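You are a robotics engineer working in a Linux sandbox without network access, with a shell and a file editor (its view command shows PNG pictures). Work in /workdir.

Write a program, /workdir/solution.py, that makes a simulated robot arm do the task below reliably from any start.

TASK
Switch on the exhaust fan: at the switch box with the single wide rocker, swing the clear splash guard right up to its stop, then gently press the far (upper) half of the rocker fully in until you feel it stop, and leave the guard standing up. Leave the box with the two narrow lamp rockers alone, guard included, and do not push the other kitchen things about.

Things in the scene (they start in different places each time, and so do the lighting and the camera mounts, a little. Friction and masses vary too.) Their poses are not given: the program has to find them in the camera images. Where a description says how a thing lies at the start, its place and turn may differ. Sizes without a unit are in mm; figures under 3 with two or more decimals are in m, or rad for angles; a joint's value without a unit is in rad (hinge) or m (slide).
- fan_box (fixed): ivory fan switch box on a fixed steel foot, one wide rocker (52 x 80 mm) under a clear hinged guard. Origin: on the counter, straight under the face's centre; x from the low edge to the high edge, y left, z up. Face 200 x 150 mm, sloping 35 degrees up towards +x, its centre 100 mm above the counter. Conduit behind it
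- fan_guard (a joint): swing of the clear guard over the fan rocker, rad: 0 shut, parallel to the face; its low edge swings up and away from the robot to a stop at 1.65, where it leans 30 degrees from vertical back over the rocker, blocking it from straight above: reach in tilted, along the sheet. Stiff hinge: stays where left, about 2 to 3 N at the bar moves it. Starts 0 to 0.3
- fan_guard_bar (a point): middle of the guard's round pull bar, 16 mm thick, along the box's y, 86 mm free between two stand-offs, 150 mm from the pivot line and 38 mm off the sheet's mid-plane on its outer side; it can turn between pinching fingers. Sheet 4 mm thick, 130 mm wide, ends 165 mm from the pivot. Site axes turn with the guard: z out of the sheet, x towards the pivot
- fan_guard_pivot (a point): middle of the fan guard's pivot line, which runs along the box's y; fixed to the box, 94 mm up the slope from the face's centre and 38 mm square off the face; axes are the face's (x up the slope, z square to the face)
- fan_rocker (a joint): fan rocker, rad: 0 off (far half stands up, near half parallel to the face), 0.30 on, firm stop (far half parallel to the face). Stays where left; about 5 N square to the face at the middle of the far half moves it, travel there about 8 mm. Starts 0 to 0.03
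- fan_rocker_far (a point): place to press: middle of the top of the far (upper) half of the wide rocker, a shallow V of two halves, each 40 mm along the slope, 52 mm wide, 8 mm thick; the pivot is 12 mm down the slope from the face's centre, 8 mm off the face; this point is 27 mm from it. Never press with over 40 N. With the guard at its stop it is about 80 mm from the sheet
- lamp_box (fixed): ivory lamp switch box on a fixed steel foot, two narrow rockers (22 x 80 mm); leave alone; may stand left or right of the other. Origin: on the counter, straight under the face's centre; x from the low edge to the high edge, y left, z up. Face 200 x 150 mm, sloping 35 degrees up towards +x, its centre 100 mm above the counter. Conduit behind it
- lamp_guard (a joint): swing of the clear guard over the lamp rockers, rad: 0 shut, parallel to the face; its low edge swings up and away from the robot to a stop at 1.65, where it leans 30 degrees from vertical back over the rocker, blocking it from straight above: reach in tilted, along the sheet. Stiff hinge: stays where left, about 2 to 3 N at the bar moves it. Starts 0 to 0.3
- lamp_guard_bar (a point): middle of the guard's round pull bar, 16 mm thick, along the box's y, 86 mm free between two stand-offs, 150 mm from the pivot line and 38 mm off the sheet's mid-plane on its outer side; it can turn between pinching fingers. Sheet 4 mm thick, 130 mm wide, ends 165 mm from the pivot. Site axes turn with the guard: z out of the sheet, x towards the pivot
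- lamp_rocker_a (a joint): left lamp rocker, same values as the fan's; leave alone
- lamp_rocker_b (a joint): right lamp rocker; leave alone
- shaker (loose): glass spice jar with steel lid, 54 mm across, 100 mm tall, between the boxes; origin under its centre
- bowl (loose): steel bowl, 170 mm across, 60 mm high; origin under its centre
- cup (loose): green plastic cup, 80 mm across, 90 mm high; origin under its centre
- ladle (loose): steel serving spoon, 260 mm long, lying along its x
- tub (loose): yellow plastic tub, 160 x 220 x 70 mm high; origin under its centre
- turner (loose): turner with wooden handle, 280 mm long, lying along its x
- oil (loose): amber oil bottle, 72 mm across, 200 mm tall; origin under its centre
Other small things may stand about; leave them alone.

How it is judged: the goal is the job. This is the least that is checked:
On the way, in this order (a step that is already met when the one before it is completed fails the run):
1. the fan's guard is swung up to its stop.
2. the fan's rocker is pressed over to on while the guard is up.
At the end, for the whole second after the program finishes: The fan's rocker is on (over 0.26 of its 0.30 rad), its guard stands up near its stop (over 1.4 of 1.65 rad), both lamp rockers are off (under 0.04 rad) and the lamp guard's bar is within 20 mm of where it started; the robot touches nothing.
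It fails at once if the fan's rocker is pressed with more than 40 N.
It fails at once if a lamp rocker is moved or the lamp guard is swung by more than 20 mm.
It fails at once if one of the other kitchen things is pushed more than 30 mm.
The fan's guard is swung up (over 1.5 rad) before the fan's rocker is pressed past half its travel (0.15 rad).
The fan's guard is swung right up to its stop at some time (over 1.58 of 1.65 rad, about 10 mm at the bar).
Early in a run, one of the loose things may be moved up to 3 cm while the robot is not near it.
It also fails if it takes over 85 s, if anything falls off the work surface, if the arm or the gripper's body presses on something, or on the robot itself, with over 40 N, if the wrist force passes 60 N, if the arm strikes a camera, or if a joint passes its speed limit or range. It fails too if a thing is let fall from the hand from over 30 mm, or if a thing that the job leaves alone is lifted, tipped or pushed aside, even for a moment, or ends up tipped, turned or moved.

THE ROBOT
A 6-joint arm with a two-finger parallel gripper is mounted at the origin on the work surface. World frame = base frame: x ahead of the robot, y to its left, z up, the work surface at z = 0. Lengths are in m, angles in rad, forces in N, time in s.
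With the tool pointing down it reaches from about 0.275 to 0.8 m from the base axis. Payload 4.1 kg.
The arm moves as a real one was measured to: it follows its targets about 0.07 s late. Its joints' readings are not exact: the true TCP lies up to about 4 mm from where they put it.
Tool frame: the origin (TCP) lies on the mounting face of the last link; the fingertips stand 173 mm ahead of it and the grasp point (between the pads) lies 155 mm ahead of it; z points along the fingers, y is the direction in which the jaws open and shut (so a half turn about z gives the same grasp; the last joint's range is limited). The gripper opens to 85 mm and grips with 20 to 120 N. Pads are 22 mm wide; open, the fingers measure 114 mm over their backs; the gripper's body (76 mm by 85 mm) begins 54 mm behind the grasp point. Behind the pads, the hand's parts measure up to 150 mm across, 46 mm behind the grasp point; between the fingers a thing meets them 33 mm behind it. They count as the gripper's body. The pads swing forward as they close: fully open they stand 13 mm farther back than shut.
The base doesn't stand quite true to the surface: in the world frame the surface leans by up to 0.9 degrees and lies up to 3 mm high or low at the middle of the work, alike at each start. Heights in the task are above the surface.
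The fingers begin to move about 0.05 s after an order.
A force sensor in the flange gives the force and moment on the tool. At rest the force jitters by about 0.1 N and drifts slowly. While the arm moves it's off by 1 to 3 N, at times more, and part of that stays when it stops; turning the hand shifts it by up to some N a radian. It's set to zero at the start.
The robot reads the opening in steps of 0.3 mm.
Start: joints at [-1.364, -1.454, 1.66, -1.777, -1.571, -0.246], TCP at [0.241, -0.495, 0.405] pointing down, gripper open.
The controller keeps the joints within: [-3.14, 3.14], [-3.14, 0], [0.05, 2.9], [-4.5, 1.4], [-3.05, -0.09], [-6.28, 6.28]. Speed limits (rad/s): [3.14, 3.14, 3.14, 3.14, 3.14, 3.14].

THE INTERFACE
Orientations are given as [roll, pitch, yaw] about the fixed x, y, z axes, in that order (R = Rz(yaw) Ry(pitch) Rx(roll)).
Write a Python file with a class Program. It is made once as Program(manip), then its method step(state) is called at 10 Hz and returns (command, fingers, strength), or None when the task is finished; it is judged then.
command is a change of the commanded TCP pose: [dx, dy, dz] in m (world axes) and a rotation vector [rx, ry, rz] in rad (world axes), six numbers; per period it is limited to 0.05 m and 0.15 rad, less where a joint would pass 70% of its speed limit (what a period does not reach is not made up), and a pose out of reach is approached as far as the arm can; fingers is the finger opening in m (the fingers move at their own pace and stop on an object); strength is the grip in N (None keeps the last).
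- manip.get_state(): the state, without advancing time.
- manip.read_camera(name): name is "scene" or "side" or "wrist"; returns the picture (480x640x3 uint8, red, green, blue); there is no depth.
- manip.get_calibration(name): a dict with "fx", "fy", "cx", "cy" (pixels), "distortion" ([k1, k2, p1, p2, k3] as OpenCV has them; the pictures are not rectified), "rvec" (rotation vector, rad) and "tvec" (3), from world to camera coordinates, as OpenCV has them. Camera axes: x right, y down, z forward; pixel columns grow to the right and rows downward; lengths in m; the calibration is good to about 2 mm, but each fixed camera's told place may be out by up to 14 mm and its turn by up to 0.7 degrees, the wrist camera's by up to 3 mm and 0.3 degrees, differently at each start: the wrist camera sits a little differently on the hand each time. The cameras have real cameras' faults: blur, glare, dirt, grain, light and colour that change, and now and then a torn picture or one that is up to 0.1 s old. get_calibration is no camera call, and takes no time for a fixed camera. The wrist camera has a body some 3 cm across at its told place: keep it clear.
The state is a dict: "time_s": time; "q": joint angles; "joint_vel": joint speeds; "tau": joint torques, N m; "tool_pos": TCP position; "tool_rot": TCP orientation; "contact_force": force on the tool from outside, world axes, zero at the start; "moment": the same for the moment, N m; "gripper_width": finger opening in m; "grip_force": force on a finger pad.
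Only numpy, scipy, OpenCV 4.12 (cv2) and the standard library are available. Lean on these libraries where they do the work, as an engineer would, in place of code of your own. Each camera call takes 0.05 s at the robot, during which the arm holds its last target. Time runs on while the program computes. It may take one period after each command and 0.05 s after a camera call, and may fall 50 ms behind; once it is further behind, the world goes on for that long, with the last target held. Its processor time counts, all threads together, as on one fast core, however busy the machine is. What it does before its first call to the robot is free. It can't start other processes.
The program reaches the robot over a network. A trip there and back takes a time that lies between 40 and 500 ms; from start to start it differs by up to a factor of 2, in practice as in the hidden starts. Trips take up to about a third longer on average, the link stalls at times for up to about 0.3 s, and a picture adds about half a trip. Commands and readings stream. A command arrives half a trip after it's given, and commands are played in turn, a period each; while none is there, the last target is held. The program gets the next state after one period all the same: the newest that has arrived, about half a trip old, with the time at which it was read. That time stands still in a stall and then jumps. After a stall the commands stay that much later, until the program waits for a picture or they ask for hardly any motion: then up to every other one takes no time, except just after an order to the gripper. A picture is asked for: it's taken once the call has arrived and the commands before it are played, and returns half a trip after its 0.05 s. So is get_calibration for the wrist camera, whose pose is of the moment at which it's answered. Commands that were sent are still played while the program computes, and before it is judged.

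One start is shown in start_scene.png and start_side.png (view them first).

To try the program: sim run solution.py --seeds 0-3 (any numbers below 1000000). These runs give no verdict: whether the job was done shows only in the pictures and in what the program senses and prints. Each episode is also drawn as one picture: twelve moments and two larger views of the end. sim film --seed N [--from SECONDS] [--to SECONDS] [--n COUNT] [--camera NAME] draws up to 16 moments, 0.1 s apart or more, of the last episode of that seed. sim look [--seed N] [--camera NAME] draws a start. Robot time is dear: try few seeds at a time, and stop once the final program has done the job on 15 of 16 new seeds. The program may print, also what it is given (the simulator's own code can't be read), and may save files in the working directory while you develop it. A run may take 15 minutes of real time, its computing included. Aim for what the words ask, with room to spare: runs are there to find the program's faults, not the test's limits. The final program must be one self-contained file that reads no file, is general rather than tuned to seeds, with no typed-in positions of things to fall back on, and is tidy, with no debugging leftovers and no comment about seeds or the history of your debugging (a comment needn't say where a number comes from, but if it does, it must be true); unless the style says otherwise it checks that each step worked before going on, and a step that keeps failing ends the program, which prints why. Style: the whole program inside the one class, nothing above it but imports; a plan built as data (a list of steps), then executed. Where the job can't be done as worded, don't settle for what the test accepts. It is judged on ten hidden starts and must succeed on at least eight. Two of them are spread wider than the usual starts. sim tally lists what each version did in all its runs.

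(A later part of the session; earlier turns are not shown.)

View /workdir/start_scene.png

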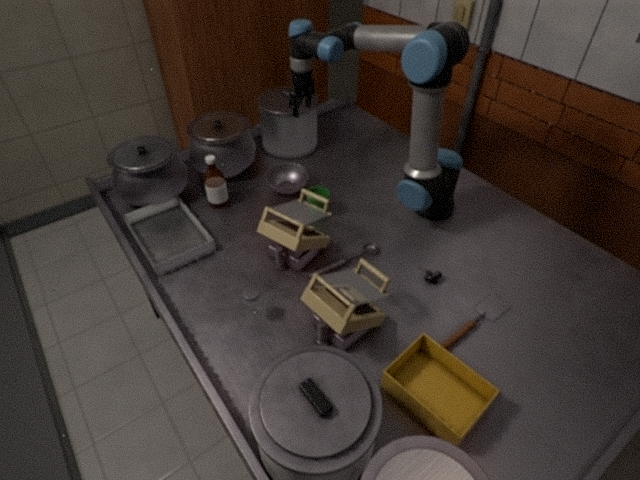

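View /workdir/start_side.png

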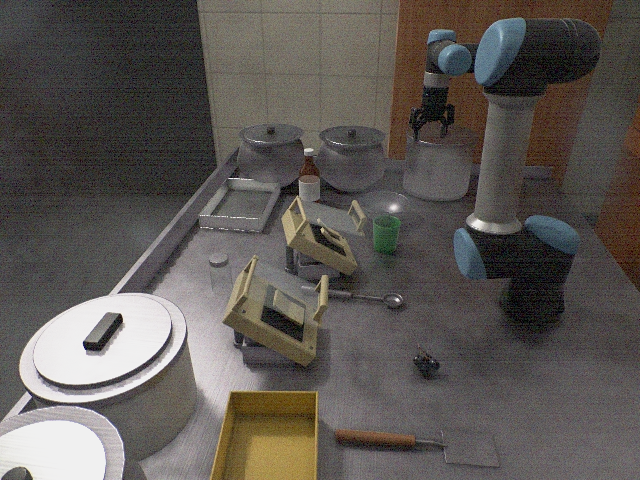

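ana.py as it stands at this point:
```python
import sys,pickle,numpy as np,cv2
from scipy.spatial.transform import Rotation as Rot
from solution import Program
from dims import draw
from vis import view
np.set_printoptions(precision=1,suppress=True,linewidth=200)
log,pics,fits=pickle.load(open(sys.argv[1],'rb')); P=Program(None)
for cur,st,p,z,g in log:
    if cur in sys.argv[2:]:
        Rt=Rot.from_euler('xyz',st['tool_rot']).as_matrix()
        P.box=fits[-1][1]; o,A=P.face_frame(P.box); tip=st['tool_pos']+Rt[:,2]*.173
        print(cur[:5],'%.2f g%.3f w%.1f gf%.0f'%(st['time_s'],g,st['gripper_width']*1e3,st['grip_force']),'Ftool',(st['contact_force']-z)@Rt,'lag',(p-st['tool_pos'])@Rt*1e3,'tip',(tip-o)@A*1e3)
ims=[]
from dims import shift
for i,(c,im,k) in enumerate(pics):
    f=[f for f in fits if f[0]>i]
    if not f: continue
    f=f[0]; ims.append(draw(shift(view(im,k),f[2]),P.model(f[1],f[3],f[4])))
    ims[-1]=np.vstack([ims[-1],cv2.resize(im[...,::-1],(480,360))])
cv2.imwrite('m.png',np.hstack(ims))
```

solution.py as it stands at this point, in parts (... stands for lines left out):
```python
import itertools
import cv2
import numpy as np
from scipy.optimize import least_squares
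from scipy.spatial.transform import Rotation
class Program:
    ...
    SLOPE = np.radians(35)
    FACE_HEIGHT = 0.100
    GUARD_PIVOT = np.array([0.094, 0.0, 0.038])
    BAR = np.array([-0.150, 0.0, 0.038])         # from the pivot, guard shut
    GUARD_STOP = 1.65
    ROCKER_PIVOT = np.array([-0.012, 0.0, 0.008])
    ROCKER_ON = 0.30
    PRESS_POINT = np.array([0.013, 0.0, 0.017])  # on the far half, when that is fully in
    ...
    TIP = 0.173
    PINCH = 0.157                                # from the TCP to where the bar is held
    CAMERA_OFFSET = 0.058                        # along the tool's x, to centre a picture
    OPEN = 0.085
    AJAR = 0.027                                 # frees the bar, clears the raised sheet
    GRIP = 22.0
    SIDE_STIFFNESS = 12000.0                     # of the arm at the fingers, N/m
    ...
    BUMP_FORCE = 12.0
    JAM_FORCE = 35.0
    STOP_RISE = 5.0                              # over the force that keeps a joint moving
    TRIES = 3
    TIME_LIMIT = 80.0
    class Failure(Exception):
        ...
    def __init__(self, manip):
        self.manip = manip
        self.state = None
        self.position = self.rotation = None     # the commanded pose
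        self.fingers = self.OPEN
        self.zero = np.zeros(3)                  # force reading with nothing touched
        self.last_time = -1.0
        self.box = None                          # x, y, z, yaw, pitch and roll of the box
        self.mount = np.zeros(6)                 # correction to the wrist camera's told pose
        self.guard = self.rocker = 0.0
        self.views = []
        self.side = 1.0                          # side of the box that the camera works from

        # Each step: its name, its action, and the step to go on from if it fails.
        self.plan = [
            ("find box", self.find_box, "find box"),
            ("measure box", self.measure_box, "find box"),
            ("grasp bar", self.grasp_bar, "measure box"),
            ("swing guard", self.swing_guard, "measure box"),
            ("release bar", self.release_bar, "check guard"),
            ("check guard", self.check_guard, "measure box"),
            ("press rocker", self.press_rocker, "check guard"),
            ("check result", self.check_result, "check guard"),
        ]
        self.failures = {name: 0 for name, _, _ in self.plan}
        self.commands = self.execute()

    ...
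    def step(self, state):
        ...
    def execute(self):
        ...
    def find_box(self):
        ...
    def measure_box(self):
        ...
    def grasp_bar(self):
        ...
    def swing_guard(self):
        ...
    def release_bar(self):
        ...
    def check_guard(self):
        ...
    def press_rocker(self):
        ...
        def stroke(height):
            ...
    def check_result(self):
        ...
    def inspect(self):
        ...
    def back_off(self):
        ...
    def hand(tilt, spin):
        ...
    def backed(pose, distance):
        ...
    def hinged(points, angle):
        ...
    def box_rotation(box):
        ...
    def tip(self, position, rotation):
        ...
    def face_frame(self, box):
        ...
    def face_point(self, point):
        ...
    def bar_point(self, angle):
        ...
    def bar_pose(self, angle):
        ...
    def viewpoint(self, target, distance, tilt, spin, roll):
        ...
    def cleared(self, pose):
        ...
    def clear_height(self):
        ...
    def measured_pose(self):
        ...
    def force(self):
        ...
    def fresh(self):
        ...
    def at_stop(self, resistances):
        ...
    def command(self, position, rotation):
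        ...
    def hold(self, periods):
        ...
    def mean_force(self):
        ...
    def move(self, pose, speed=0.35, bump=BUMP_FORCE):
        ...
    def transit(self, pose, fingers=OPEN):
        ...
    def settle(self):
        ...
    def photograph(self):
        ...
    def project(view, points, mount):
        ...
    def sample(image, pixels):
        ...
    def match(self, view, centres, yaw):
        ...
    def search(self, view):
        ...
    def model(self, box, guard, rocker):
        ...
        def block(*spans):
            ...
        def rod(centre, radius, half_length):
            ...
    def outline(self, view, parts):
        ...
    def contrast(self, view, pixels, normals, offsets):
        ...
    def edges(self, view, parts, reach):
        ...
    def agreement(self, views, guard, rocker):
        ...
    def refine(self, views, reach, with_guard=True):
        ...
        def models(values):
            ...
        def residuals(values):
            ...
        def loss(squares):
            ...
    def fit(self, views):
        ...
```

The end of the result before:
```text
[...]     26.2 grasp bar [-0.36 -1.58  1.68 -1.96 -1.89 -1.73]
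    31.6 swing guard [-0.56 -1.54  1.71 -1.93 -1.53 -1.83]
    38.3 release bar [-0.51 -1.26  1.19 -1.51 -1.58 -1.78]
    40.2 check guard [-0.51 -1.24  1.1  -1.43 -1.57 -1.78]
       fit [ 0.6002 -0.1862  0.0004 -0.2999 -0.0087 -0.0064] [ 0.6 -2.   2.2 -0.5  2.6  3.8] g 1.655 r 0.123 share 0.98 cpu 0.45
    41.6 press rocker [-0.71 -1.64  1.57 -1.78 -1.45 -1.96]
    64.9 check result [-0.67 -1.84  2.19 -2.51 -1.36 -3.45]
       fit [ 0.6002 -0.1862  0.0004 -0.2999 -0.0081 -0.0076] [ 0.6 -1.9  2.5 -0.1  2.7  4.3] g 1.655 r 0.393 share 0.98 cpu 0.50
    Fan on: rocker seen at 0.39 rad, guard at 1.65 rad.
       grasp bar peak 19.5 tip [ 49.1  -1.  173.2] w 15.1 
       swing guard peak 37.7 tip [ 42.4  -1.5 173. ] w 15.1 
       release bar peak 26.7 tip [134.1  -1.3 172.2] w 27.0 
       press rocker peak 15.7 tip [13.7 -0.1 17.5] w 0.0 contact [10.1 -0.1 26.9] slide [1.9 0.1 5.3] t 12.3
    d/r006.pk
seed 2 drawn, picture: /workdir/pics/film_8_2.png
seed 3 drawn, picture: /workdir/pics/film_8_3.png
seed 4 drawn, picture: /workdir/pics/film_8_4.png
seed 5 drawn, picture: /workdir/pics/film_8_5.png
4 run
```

```bash
cd /workdir; python3 ana.py d/r005.pk "grasp bar" "swing guard" | sed -n 42,105p; echo; python3 ana.py d/r004.pk "grasp bar" "swing guard" "release bar"| sed -n 40,140p;  python3 -c "
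import pickle,cv2,numpy as np
l,p,f=pickle.load(open('d/r003.pk','rb'))
a=np.hstack([x[1][...,::-1] for x in p]); f=a.astype('f4')+12; y=np.log((f[...,2]+f[...,1])/2/f[...,0])
cv2.imwrite('m.png',np.vstack([a,cv2.cvtColor(np.clip(y*400+80,0,255).astype('u1'),8)]))"
```

View /workdir/m.png

```text
grasp 14.30 g0.133 w24.0 gf0 Ftool [ 0.2 -0.2 -0.1] lag [ 0.  0. -0.] tip [-51.7  -0.3  81. ]
grasp 14.36 g0.133 w15.5 gf14 Ftool [ -0.4 -10.9   3. ] lag [0. 0. 0.] tip [-51.7  -0.3  81. ]
grasp 14.50 g0.133 w15.1 gf26 Ftool [ 0.1 -2.8  1.8] lag [-0.   0.1  0.1] tip [-51.5  -0.3  81. ]
grasp 14.60 g0.133 w15.1 gf26 Ftool [ 0.1 -2.4  1.5] lag [-0.   0.1  0.1] tip [-51.5  -0.3  81. ]
grasp 14.69 g0.133 w15.1 gf26 Ftool [ 0.1 -2.7  1.5] lag [-0.   0.1  0.1] tip [-51.5  -0.3  81. ]
grasp 14.76 g0.133 w15.1 gf26 Ftool [ 0.2 -2.6  1.7] lag [-0.   0.1  0.1] tip [-51.5  -0.3  81. ]
grasp 14.90 g0.133 w15.1 gf26 Ftool [ 0.3 -2.4  1.6] lag [-0.   0.1  0.1] tip [-51.5  -0.3  81. ]
grasp 14.93 g0.133 w15.1 gf26 Ftool [ 0.1 -2.8  1.4] lag [-0.  -0.   0.1] tip [-51.5  -0.3  81. ]
grasp 14.93 g0.133 w15.1 gf26 Ftool [ 0.1 -2.8  1.4] lag [-0.  -0.1  0.1] tip [-51.5  -0.3  81. ]
swing 15.20 g0.137 w15.1 gf26 Ftool [ 0.4 -2.8  1.7] lag [-0.  -0.4 -0.5] tip [-51.5  -0.3  81. ]
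swing 15.29 g0.145 w15.1 gf27 Ftool [ 0.3 -2.3  0.6] lag [-0.  -1.1 -1.7] tip [-51.5  -0.3  81. ]
swing 15.39 g0.157 w15.1 gf27 Ftool [ 0.4 -0.9 -0.5] lag [-0.  -2.2 -3.5] tip [-51.5  -0.3  81. ]
swing 15.48 g0.173 w15.1 gf26 Ftool [ 0.2 -1.   1.5] lag [-0.  -3.6 -5.9] tip [-51.5  -0.3  81. ]
swing 15.58 g0.193 w15.1 gf26 Ftool [-0.4 -2.   3.9] lag [-0.  -5.2 -8.4] tip [-51.4  -0.3  81.4]
swing 15.69 g0.217 w15.1 gf26 Ftool [-0.3 -2.8  4.6] lag [ -0.   -6.8 -10.7] tip [-51.   -0.3  82.6]
swing 15.78 g0.245 w15.1 gf26 Ftool [-0.5 -3.2  5.6] lag [  0.   -8.8 -13.4] tip [-50.5  -0.3  84. ]
swing 15.89 g0.275 w15.1 gf26 Ftool [-0.  -3.2  6.6] lag [ -0.  -10.2 -15.1] tip [-49.5  -0.3  86.5]
swing 15.98 g0.305 w15.1 gf26 Ftool [ 0.5 -3.6  7.2] lag [ -0.  -11.7 -16.7] tip [-48.4  -0.3  89. ]
swing 16.08 g0.335 w15.1 gf26 Ftool [-0.5 -2.   8.2] lag [ -0.  -12.8 -17.6] tip [-47.   -0.3  92.3]
swing 16.20 g0.365 w15.1 gf26 Ftool [-0.2 -1.9  6.8] lag [ -0.  -12.9 -17.2] tip [-44.9  -0.3  96.7]
swing 16.25 g0.395 w15.1 gf26 Ftool [-0.1 -1.7  6.3] lag [ -0.  -14.9 -19.2] tip [-43.8  -0.3  98.7]
swing 16.40 g0.425 w15.1 gf26 Ftool [0.8 0.3 5.9] lag [ -0.  -13.6 -17. ] tip [-40.6  -0.3 104.7]
swing 16.50 g0.455 w15.1 gf26 Ftool [0.4 1.  5.8] lag [ -0.  -14.  -16.9] tip [-38.3  -0.3 108.6]
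swing 16.57 g0.485 w15.1 gf25 Ftool [0.5 1.  5.8] lag [ -0.  -15.5 -18.1] tip [-36.7  -0.3 111.2]
swing 16.69 g0.515 w15.1 gf25 Ftool [1.4 3.2 5.3] lag [ -0. -15. -17.] tip [-33.6  -0.4 115.9]
swing 16.80 g0.545 w15.1 gf25 Ftool [1.  4.3 5.3] lag [ -0.  -15.  -16.5] tip [-30.8  -0.4 119.9]
swing 16.90 g0.575 w15.1 gf25 Ftool [0.9 5.4 3.4] lag [ -0.  -15.4 -16.4] tip [-28.1  -0.4 123.5]
swing 17.00 g0.605 w15.1 gf25 Ftool [1.5 6.5 2.7] lag [ -0.  -15.7 -16.2] tip [-25.3  -0.4 127. ]
swing 17.07 g0.635 w15.1 gf25 Ftool [1.5 7.5 2.3] lag [ -0.  -17.3 -17.3] tip [-23.3  -0.4 129.3]
swing 17.20 g0.665 w15.1 gf25 Ftool [1.4 9.5 0.9] lag [ -0.  -16.4 -15.9] tip [-19.3  -0.4 133.8]
swing 17.27 g0.695 w15.1 gf25 Ftool [ 2.7 10.6  1.2] lag [ -0.  -18.  -16.9] tip [-17.3  -0.4 136. ]
swing 17.38 g0.725 w15.1 gf26 Ftool [ 2.9 13.4 -1.5] lag [ -0.  -17.7 -16.1] tip [-13.5  -0.4 139.7]
swing 17.50 g0.755 w15.1 gf26 Ftool [ 3.3 15.  -2.6] lag [  0.  -17.3 -15.2] tip [ -9.7  -0.4 143.3]
swing 17.57 g0.785 w15.1 gf26 Ftool [ 3.1 16.3 -3.9] lag [  0.  -18.6 -15.9] tip [ -7.2  -0.4 145.6]
swing 17.70 g0.815 w15.1 gf26 Ftool [ 3.2 17.7 -6.1] lag [  0.  -17.8 -14.7] tip [ -2.8  -0.4 149.2]
swing 17.77 g0.845 w15.1 gf26 Ftool [ 3.6 18.9 -6.5] lag [  0.  -19.2 -15.3] tip [ -0.1  -0.5 151.3]
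swing 17.88 g0.875 w15.1 gf26 Ftool [ 3.8 20.6 -8.5] lag [  0.  -19.5 -15. ] tip [  3.5  -0.5 154.1]
swing 17.96 g0.905 w15.1 gf26 Ftool [  4.6  21.8 -10.3] lag [  0.  -20.5 -15.2] tip [  6.6  -0.5 156.2]
swing 18.08 g0.935 w15.1 gf26 Ftool [  4.5  23.1 -12.2] lag [  0.  -19.7 -14. ] tip [ 11.4  -0.5 159.4]
swing 18.17 g0.965 w15.1 gf26 Ftool [  5.4  23.5 -12.8] lag [  0.  -20.7 -14.2] tip [ 14.6  -0.5 161.4]
swing 18.29 g0.995 w15.1 gf26 Ftool [  4.4  24.8 -15.3] lag [  0.  -19.8 -12.9] tip [ 19.6  -0.5 164.3]
swing 18.38 g1.025 w15.1 gf26 Ftool [  5.7  25.5 -16.6] lag [  0.  -20.4 -12.7] tip [ 23.3  -0.5 166.3]
swing 18.49 g1.055 w15.1 gf26 Ftool [  5.8  26.5 -18. ] lag [  0.  -20.3 -12. ] tip [ 27.7  -0.5 168.5]
swing 18.60 g1.085 w15.1 gf27 Ftool [  5.1  27.1 -19.3] lag [  0.  -20.1 -11.4] tip [ 32.2  -0.5 170.6]
swing 18.70 g1.115 w15.1 gf27 Ftool [  4.9  27.8 -19.7] lag [  0.  -20.3 -10.9] tip [ 36.5  -0.5 172.4]
swing 18.78 g1.145 w15.1 gf27 Ftool [  5.7  27.1 -20.3] lag [  0.  -21.4 -10.9] tip [ 40.   -0.5 173.8]
swing 18.88 g1.145 w15.1 gf27 Ftool [  5.7  27.1 -21.8] lag [  0.  -16.4  -7.9] tip [ 44.3  -0.6 175.3]
swing 18.99 g1.145 w15.1 gf27 Ftool [  5.9  27.4 -23. ] lag [ -0.  -11.   -4.7] tip [ 49.1  -0.6 176.9]
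swing 19.10 g1.145 w15.1 gf27 Ftool [  6.1  27.6 -24.7] lag [-0.  -5.6 -1.5] tip [ 53.8  -0.6 178.3]
swing 19.18 g1.145 w15.1 gf27 Ftool [  6.6  27.3 -27. ] lag [-0.1 -1.7  0.9] tip [ 57.3  -0.6 179.3]
swing 19.29 g1.145 w26.6 gf0 Ftool [0.8 0.2 0.6] lag [-0.  -0.1  0.4] tip [ 58.6  -0.4 178.1]
swing 19.39 g1.145 w27.0 gf0 Ftool [0.6 0.  0.3] lag [-0. -0.  0.] tip [ 58.4  -0.4 177.8]
swing 19.48 g1.145 w27.0 gf0 Ftool [ 0.5 -0.1  0.1] lag [ 0.  -0.  -2.3] tip [ 58.4  -0.4 177.7]
swing 19.59 g1.145 w27.0 gf0 Ftool [ 0.5 -0.1  0.1] lag [ 0.  -0.  -8.3] tip [ 58.4  -0.4 177.7]
swing 19.68 g1.145 w27.0 gf0 Ftool [ 0.4  0.1 -0.2] lag [  0.   -0.  -16.4] tip [ 58.4  -0.4 177.7]
swing 19.79 g1.145 w27.0 gf0 Ftool [ 0.8 -0.1  0.5] lag [ -0.   -0.  -25.1] tip [ 58.4  -0.4 177.9]
swing 19.89 g1.145 w27.0 gf0 Ftool [ 0.4 -0.5  1.2] lag [ -0.    0.  -30.9] tip [ 59.4  -0.4 180. ]
swing 20.00 g1.145 w27.0 gf0 Ftool [-0.4  0.2  0.5] lag [ -0.    0.  -30.5] tip [ 62.2  -0.4 185.7]
swing 20.09 g1.145 w27.0 gf0 Ftool [0.5 0.1 1.4] lag [ -0.    0.  -25.4] tip [ 65.4  -0.4 192.4]
grasp 25.84 g1.121 w84.9 gf0 Ftool [0.5 0.  0.5] lag [-3.9 -0.7  1.3] tip [ 77.6 -14.7 231.1]
grasp 26.93 g1.121 w84.9 gf0 Ftool [0.3 0.1 0.2] lag [-13.7  -2.7   4.9] tip [ 77.6 -14.7 231.2]
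grasp 27.02 g1.121 w84.9 gf0 Ftool [ 1.   0.5 -0.2] lag [-27.   -5.4   9.6] tip [ 77.6 -14.6 231.1]
grasp 27.10 g1.121 w75.0 gf0 Ftool [ 1.5  0.3 -0.2] lag [-39.4  -8.   13.3] tip [ 77.3 -14.1 230.4]
grasp 27.18 g1.121 w64.5 gf0 Ftool [ 1.7 -0.1  0.2] lag [-47.7  -9.9  14.5] tip [ 76.8 -12.8 228.8]

grasp 14.78 g0.166 w46.1 gf0 Ftool [-0.2  0.2 -0.2] lag [0. 0. 0.] tip [-50.7  -1.5  83.1]
grasp 14.88 g0.166 w45.4 gf0 Ftool [0.1 0.1 0.2] lag [ 0. -0.  0.] tip [-50.7  -1.5  83.1]
grasp 14.97 g0.166 w32.6 gf0 Ftool [0.  0.1 0.2] lag [-0. -0.  0.] tip [-50.7  -1.5  83.1]
grasp 15.01 g0.166 w26.6 gf0 Ftool [0.1 0.3 0.2] lag [-0. -0.  0.] tip [-50.7  -1.5  83.1]
grasp 15.17 g0.166 w15.1 gf28 Ftool [-1.  16.4  7.5] lag [-0.  -0.9  0.6] tip [-49.1  -1.5  83.4]
grasp 15.23 g0.166 w15.1 gf28 Ftool [-1.3 16.5  7.4] lag [-0.  -0.9  0.6] tip [-49.1  -1.5  83.4]
grasp 15.36 g0.166 w15.1 gf28 Ftool [-1.2 16.5  7.2] lag [-0.  -0.9  0.6] tip [-49.1  -1.5  83.4]
grasp 15.47 g0.166 w15.1 gf28 Ftool [-1.2 16.6  7.3] lag [-0.  -0.9  0.6] tip [-49.1  -1.5  83.4]
grasp 15.53 g0.166 w15.1 gf28 Ftool [-1.3 16.4  7.1] lag [-0.1 -0.5  0.6] tip [-49.1  -1.5  83.4]
grasp 15.65 g0.166 w15.1 gf28 Ftool [-1.  16.4  7.5] lag [-0.1  0.1  0.6] tip [-49.1  -1.5  83.4]
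grasp 15.75 g0.166 w15.1 gf28 Ftool [-1.2 16.2  7.3] lag [-0.1  0.5  0.6] tip [-49.1  -1.5  83.4]
swing 15.83 g0.170 w15.1 gf28 Ftool [-1.4 16.7  7.3] lag [-0.1  1.  -0. ] tip [-49.1  -1.5  83.4]
swing 15.97 g0.178 w15.1 gf28 Ftool [-0.9 12.2  4.4] lag [-0.   1.6 -1.3] tip [-49.1  -1.5  83.4]
swing 16.07 g0.190 w15.1 gf28 Ftool [-0.5  5.5  1.4] lag [-0.   2.5 -3.2] tip [-49.   -1.5  83.2]
swing 16.14 g0.206 w15.1 gf28 Ftool [-0.4  3.3  0.7] lag [-0.   3.9 -5.7] tip [-49.1  -1.5  83. ]
swing 16.27 g0.226 w15.1 gf28 Ftool [-1.6  3.5  5.3] lag [ 0.   5.5 -8.4] tip [-49.   -1.5  83.3]
swing 16.37 g0.250 w15.1 gf28 Ftool [-1.5  3.4  5.4] lag [  0.    7.2 -10.8] tip [-48.6  -1.5  84.3]
swing 16.45 g0.278 w15.1 gf28 Ftool [-1.1  3.5  6.4] lag [  0.    9.3 -13.5] tip [-48.   -1.5  85.6]
swing 16.57 g0.308 w15.1 gf28 Ftool [-1.5  5.   7.5] lag [  0.   10.8 -15.3] tip [-46.9  -1.5  88. ]
swing 16.68 g0.338 w15.1 gf28 Ftool [-1.7  5.5  9.1] lag [ -0.   12.1 -16.5] tip [-45.6  -1.4  90.8]
swing 16.77 g0.368 w15.1 gf28 Ftool [-1.6  5.3  9.5] lag [ -0.   13.1 -17.4] tip [-44.   -1.4  94.1]
swing 16.79 g0.398 w15.1 gf28 Ftool [-1.7  5.6  9.7] lag [ -0.   16.2 -20.8] tip [-43.7  -1.4  94.6]
swing 16.98 g0.428 w15.1 gf27 Ftool [-0.7  6.  10.1] lag [ -0.   14.2 -17.5] tip [-39.8  -1.4 101.7]
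swing 17.07 g0.458 w15.1 gf27 Ftool [0.  5.4 8.9] lag [ -0.1  14.7 -17.5] tip [-37.5  -1.4 105.5]
swing 17.16 g0.488 w15.1 gf27 Ftool [-0.3  5.6  9.4] lag [ -0.1  16.  -18.6] tip [-35.8  -1.4 108.2]
swing 17.27 g0.518 w15.1 gf27 Ftool [0.2 5.8 9.9] lag [ -0.1  15.8 -17.8] tip [-32.8  -1.4 112.6]
swing 17.35 g0.548 w15.1 gf27 Ftool [1.1 5.1 9.5] lag [ -0.1  17.1 -18.6] tip [-30.8  -1.4 115.4]
swing 17.43 g0.578 w15.1 gf27 Ftool [ 0.2  4.6 10.3] lag [ -0.1  18.1 -19.1] tip [-28.5  -1.3 118.4]
swing 17.57 g0.608 w15.1 gf27 Ftool [1.  4.4 9.6] lag [ -0.1  16.9 -17.3] tip [-24.5  -1.3 123.4]
swing 17.65 g0.638 w15.1 gf27 Ftool [0.9 3.9 9.2] lag [ -0.1  18.3 -18.1] tip [-22.3  -1.3 126. ]
swing 17.77 g0.668 w15.1 gf27 Ftool [1.5 2.6 9.3] lag [ -0.1  18.  -17.2] tip [-18.7  -1.3 129.9]
swing 17.86 g0.698 w15.1 gf27 Ftool [1.6 1.6 8.2] lag [ -0.1  18.7 -17.4] tip [-15.8  -1.3 132.9]
swing 17.95 g0.728 w15.1 gf26 Ftool [1.6 1.2 8.2] lag [ -0.1  19.4 -17.5] tip [-12.9  -1.3 135.8]
swing 18.07 g0.758 w15.1 gf26 Ftool [2.4 0.8 6.7] lag [ -0.2  19.  -16.6] tip [ -9.   -1.3 139.4]
swing 18.16 g0.788 w15.1 gf26 Ftool [2.7 0.4 7. ] lag [ -0.2  19.7 -16.7] tip [ -5.8  -1.3 142.1]
swing 18.26 g0.818 w15.1 gf26 Ftool [ 3.5 -0.7  5.6] lag [ -0.2  20.  -16.5] tip [ -2.3  -1.3 144.9]
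swing 18.31 g0.848 w15.1 gf26 Ftool [ 3.8 -1.8  5.6] lag [ -0.2  22.5 -18. ] tip [ -0.5  -1.3 146.3]
swing 18.44 g0.878 w15.1 gf26 Ftool [ 3.8 -3.   4.3] lag [ -0.2  21.4 -16.5] tip [  4.4  -1.3 149.9]
swing 18.52 g0.908 w15.1 gf26 Ftool [ 4.7 -4.1  4.9] lag [ -0.2  22.8 -17.1] tip [  7.2  -1.3 151.9]
swing 18.66 g0.938 w15.1 gf26 Ftool [ 4.2 -4.5  3.1] lag [ -0.2  21.2 -15.3] tip [ 12.6  -1.3 155.4]
swing 18.77 g0.968 w15.1 gf26 Ftool [ 5.8 -6.2  2.1] lag [ -0.2  20.7 -14.5] tip [ 17.2  -1.3 158.1]
swing 18.86 g0.998 w15.1 gf26 Ftool [ 5.5 -6.1  1.3] lag [ -0.2  21.8 -14.7] tip [ 20.5  -1.3 159.9]
swing 18.93 g1.028 w15.1 gf26 Ftool [ 5.4 -7.1  1.6] lag [ -0.2  23.6 -15.4] tip [ 23.2  -1.3 161.3]
swing 18.97 g1.058 w15.1 gf26 Ftool [ 6.1 -7.1  0.8] lag [ -0.2  26.8 -16.8] tip [ 24.9  -1.3 162.2]
swing 19.16 g1.088 w15.1 gf26 Ftool [ 5.9 -7.9  0.1] lag [ -0.3  22.5 -13.6] tip [ 32.9  -1.3 165.8]
swing 19.27 g1.118 w15.1 gf26 Ftool [ 5.1 -7.7 -0.4] lag [ -0.3  22.4 -13. ] tip [ 37.4  -1.3 167.7]
swing 19.37 g1.148 w15.1 gf26 Ftool [ 5.5 -7.8 -1. ] lag [ -0.3  22.6 -12.6] tip [ 41.7  -1.3 169.2]
swing 19.47 g1.178 w15.1 gf26 Ftool [ 6.2 -7.4 -1.3] lag [ -0.3  22.9 -12.3] tip [ 46.   -1.3 170.7]
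swing 19.53 g1.208 w15.1 gf26 Ftool [ 5.8 -8.7 -1.6] lag [ -0.3  24.8 -12.8] tip [ 48.9  -1.3 171.6]
swing 19.61 g1.238 w15.1 gf26 Ftool [ 5.8 -8.7 -2.8] lag [ -0.3  26.4 -13. ] tip [ 52.2  -1.3 172.5]
swing 19.76 g1.268 w15.1 gf26 Ftool [ 5.8 -8.5 -3.6] lag [ -0.3  24.  -11.3] tip [ 58.8  -1.3 174.2]
swing 19.83 g1.298 w15.1 gf26 Ftool [ 5.9 -8.9 -3.3] lag [ -0.3  25.6 -11.5] tip [ 62.2  -1.3 174.9]
swing 19.98 g1.328 w15.1 gf26 Ftool [ 5.9 -9.1 -3.8] lag [ -0.4  23.5 -10. ] tip [ 68.5  -1.3 176.1]
swing 20.07 g1.358 w15.1 gf26 Ftool [ 5.9 -9.  -4.5] lag [-0.4 24.2 -9.8] tip [ 72.6  -1.3 176.7]
swing 20.13 g1.388 w15.1 gf26 Ftool [ 6.3 -9.3 -4.5] lag [ -0.4  26.2 -10.1] tip [ 75.6  -1.3 177. ]
swing 20.27 g1.418 w15.1 gf26 Ftool [ 6.4 -9.4 -4.7] lag [-0.4 24.6 -8.9] tip [ 81.7  -1.3 177.6]
swing 20.33 g1.448 w15.1 gf26 Ftool [ 5.7 -9.  -5.9] lag [-0.4 26.6 -9.2] tip [ 84.7  -1.3 177.7]
swing 20.44 g1.478 w15.1 gf26 Ftool [ 6.1 -9.4 -6.9] lag [-0.4 26.4 -8.6] tip [ 89.6  -1.3 177.9]
swing 20.57 g1.508 w15.1 gf26 Ftool [ 5.7 -9.6 -6.2] lag [-0.4 24.7 -7.4] tip [ 95.6  -1.3 177.9]
swing 20.63 g1.532 w15.1 gf26 Ftool [ 6.4 -9.3 -7.4] lag [-0.4 26.1 -7.5] tip [ 98.3  -1.3 177.8]
swing 20.76 g1.552 w15.1 gf26 Ftool [ 6.1 -9.2 -8.6] lag [-0.4 22.8 -6.1] tip [103.9  -1.3 177.5]
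swing 20.87 g1.568 w15.1 gf25 Ftool [ 4.7 -8.8 -8.1] lag [-0.4 19.6 -4.9] tip [108.8  -1.3 177. ]
swing 20.96 g1.580 w15.1 gf25 Ftool [ 5.1 -8.7 -9.2] lag [-0.4 16.8 -3.9] tip [112.9  -1.4 176.5]
swing 21.07 g1.590 w15.1 gf25 Ftool [ 6.  -9.1 -9.9] lag [-0.4 13.2 -2.7] tip [117.2  -1.4 175.8]
swing 21.17 g1.598 w15.1 gf25 Ftool [  4.8  -9.1 -10.1] lag [-0.4 10.6 -1.9] tip [120.4  -1.4 175.2]
swing 21.25 g1.604 w15.1 gf25 Ftool [  5.3  -9.3 -10. ] lag [-0.4  9.1 -1.4] tip [122.5  -1.4 174.9]
swing 21.37 g1.610 w15.1 gf25 Ftool [  5.   -9.  -10.1] lag [-0.4  6.9 -0.8] tip [124.9  -1.4 174.4]
swing 21.47 g1.614 w15.1 gf25 Ftool [  4.8  -9.  -10.3] lag [-0.4  5.6 -0.4] tip [126.5  -1.4 174. ]
swing 21.54 g1.617 w15.1 gf25 Ftool [  5.2  -8.6 -10.6] lag [-0.4  5.  -0.2] tip [127.4  -1.4 173.8]
swing 21.68 g1.620 w15.1 gf25 Ftool [  4.7  -8.5 -10.9] lag [-0.4  3.6  0.1] tip [128.8  -1.4 173.5]
swing 21.76 g1.622 w15.1 gf25 Ftool [ 4.8 -8.4 -9.7] lag [-0.4  3.1  0.2] tip [129.4  -1.4 173.3]
swing 21.88 g1.623 w15.1 gf25 Ftool [  3.9  -7.6 -10.4] lag [-0.4  2.4  0.3] tip [130.1  -1.4 173. ]
swing 21.94 g1.625 w15.1 gf25 Ftool [  3.9  -8.  -10.1] lag [-0.4  2.2  0.4] tip [130.5  -1.4 172.9]
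swing 22.05 g1.626 w15.1 gf25 Ftool [ 3.8 -7.7 -9.7] lag [-0.4  1.9  0.4] tip [130.9  -1.4 172.8]
swing 22.13 g1.628 w15.1 gf25 Ftool [  4.1  -8.  -10.1] lag [-0.4  1.8  0.5] tip [131.2  -1.4 172.7]
swing 22.27 g1.629 w15.1 gf25 Ftool [  4.5  -7.9 -10. ] lag [-0.4  1.6  0.5] tip [131.5  -1.4 172.6]
swing 22.35 g1.631 w15.1 gf25 Ftool [ 4.3 -8.1 -9.9] lag [-0.4  1.7  0.5] tip [131.7  -1.4 172.6]
swing 22.48 g1.632 w15.1 gf25 Ftool [ 4.  -8.2 -9.9] lag [-0.4  1.6  0.5] tip [131.9  -1.4 172.5]
swing 22.57 g1.634 w15.1 gf25 Ftool [ 3.9 -8.1 -9.6] lag [-0.4  1.6  0.5] tip [132.1  -1.4 172.5]
swing 22.66 g1.635 w15.1 gf25 Ftool [ 4.  -8.  -9.6] lag [-0.4  1.6  0.5] tip [132.3  -1.4 172.4]
swing 22.77 g1.637 w15.1 gf25 Ftool [ 3.5 -7.8 -9.8] lag [-0.4  1.6  0.5] tip [132.5  -1.4 172.4]
swing 22.86 g1.638 w15.1 gf25 Ftool [ 4.2 -8.2 -9.8] lag [-0.4  1.6  0.5] tip [132.7  -1.4 172.3]
swing 22.94 g1.640 w15.1 gf25 Ftool [ 4.1 -8.1 -9.9] lag [-0.4  1.7  0.5] tip [132.8  -1.4 172.3]
swing 23.06 g1.641 w15.1 gf25 Ftool [  3.8  -8.3 -10. ] lag [-0.4  1.6  0.5] tip [133.1  -1.4 172.2]
swing 23.15 g1.643 w15.1 gf25 Ftool [  4.  -10.1 -10.1] lag [-0.4  1.7  0.5] tip [133.2  -1.4 172.2]
swing 23.23 g1.644 w15.1 gf25 Ftool [  4.6 -11.6 -10. ] lag [-0.4  1.8  0.4] tip [133.2  -1.4 172.2]
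swing 23.36 g1.646 w15.1 gf25 Ftool [  4.9 -14.1  -9.8] lag [-0.4  1.8  0.4] tip [133.3  -1.4 172.2]
relea 23.45 g1.646 w15.1 gf25 Ftool [  4.7 -16.2  -9.9] lag [-0.3  1.6  0.4] tip [133.3  -1.4 172.2]
relea 23.52 g1.646 w15.1 gf25 Ftool [  4.5 -17.7  -9.9] lag [-0.3  1.5  0.4] tip [133.4  -1.4 172.2]
relea 23.65 g1.646 w15.1 gf25 Ftool [  5.4 -19.9  -9.8] lag [-0.3  1.2  0.4] tip [133.4  -1.4 172.1]
relea 23.77 g1.646 w15.1 gf26 Ftool [  5.4 -22.6  -9.7] lag [-0.3  1.   0.5] tip [133.5  -1.4 172.1]
relea 23.88 g1.646 w25.7 gf0 Ftool [-0.6  0.3 -1.2] lag [-0.1  0.2  0.4] tip [134.5  -1.7 171.3]
relea 23.98 g1.646 w27.0 gf0 Ftool [-0.2  0.1 -1. ] lag [-0.  0.  0.] tip [134.4  -1.7 171. ]
relea 24.06 g1.646 w27.0 gf0 Ftool [-0.2  0.1 -1.3] lag [-0.  0.  0.] tip [134.4  -1.7 170.9]
relea 24.15 g1.646 w27.0 gf0 Ftool [-0.   0.2 -1. ] lag [0. 0. 0.] tip [134.4  -1.8 170.9]
relea 24.24 g1.646 w27.0 gf0 Ftool [ 0.2  0.1 -1. ] lag [0. 0. 0.] tip [134.4  -1.8 170.9]
relea 24.35 g1.646 w27.0 gf0 Ftool [-0.3  0.1 -1.4] lag [0. 0. 0.] tip [134.4  -1.7 170.9]
relea 24.46 g1.646 w27.0 gf0 Ftool [ 0.3  0.6 -1.2] lag [ 0.   0.  -1.4] tip [134.4  -1.8 170.9]
relea 24.57 g1.646 w27.0 gf0 Ftool [-0.   0.3 -1.3] lag [ 0.  -0.  -5.3] tip [134.4  -1.7 170.9]
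relea 24.64 g1.646 w27.0 gf0 Ftool [-0.1  0.1 -1.3] lag [  0.    0.  -10.9] tip [134.4  -1.8 170.9]
relea 24.75 g1.646 w27.0 gf0 Ftool [-0.1  0.  -1.1] lag [  0.   -0.  -17.5] tip [134.4  -1.7 170.9]
```

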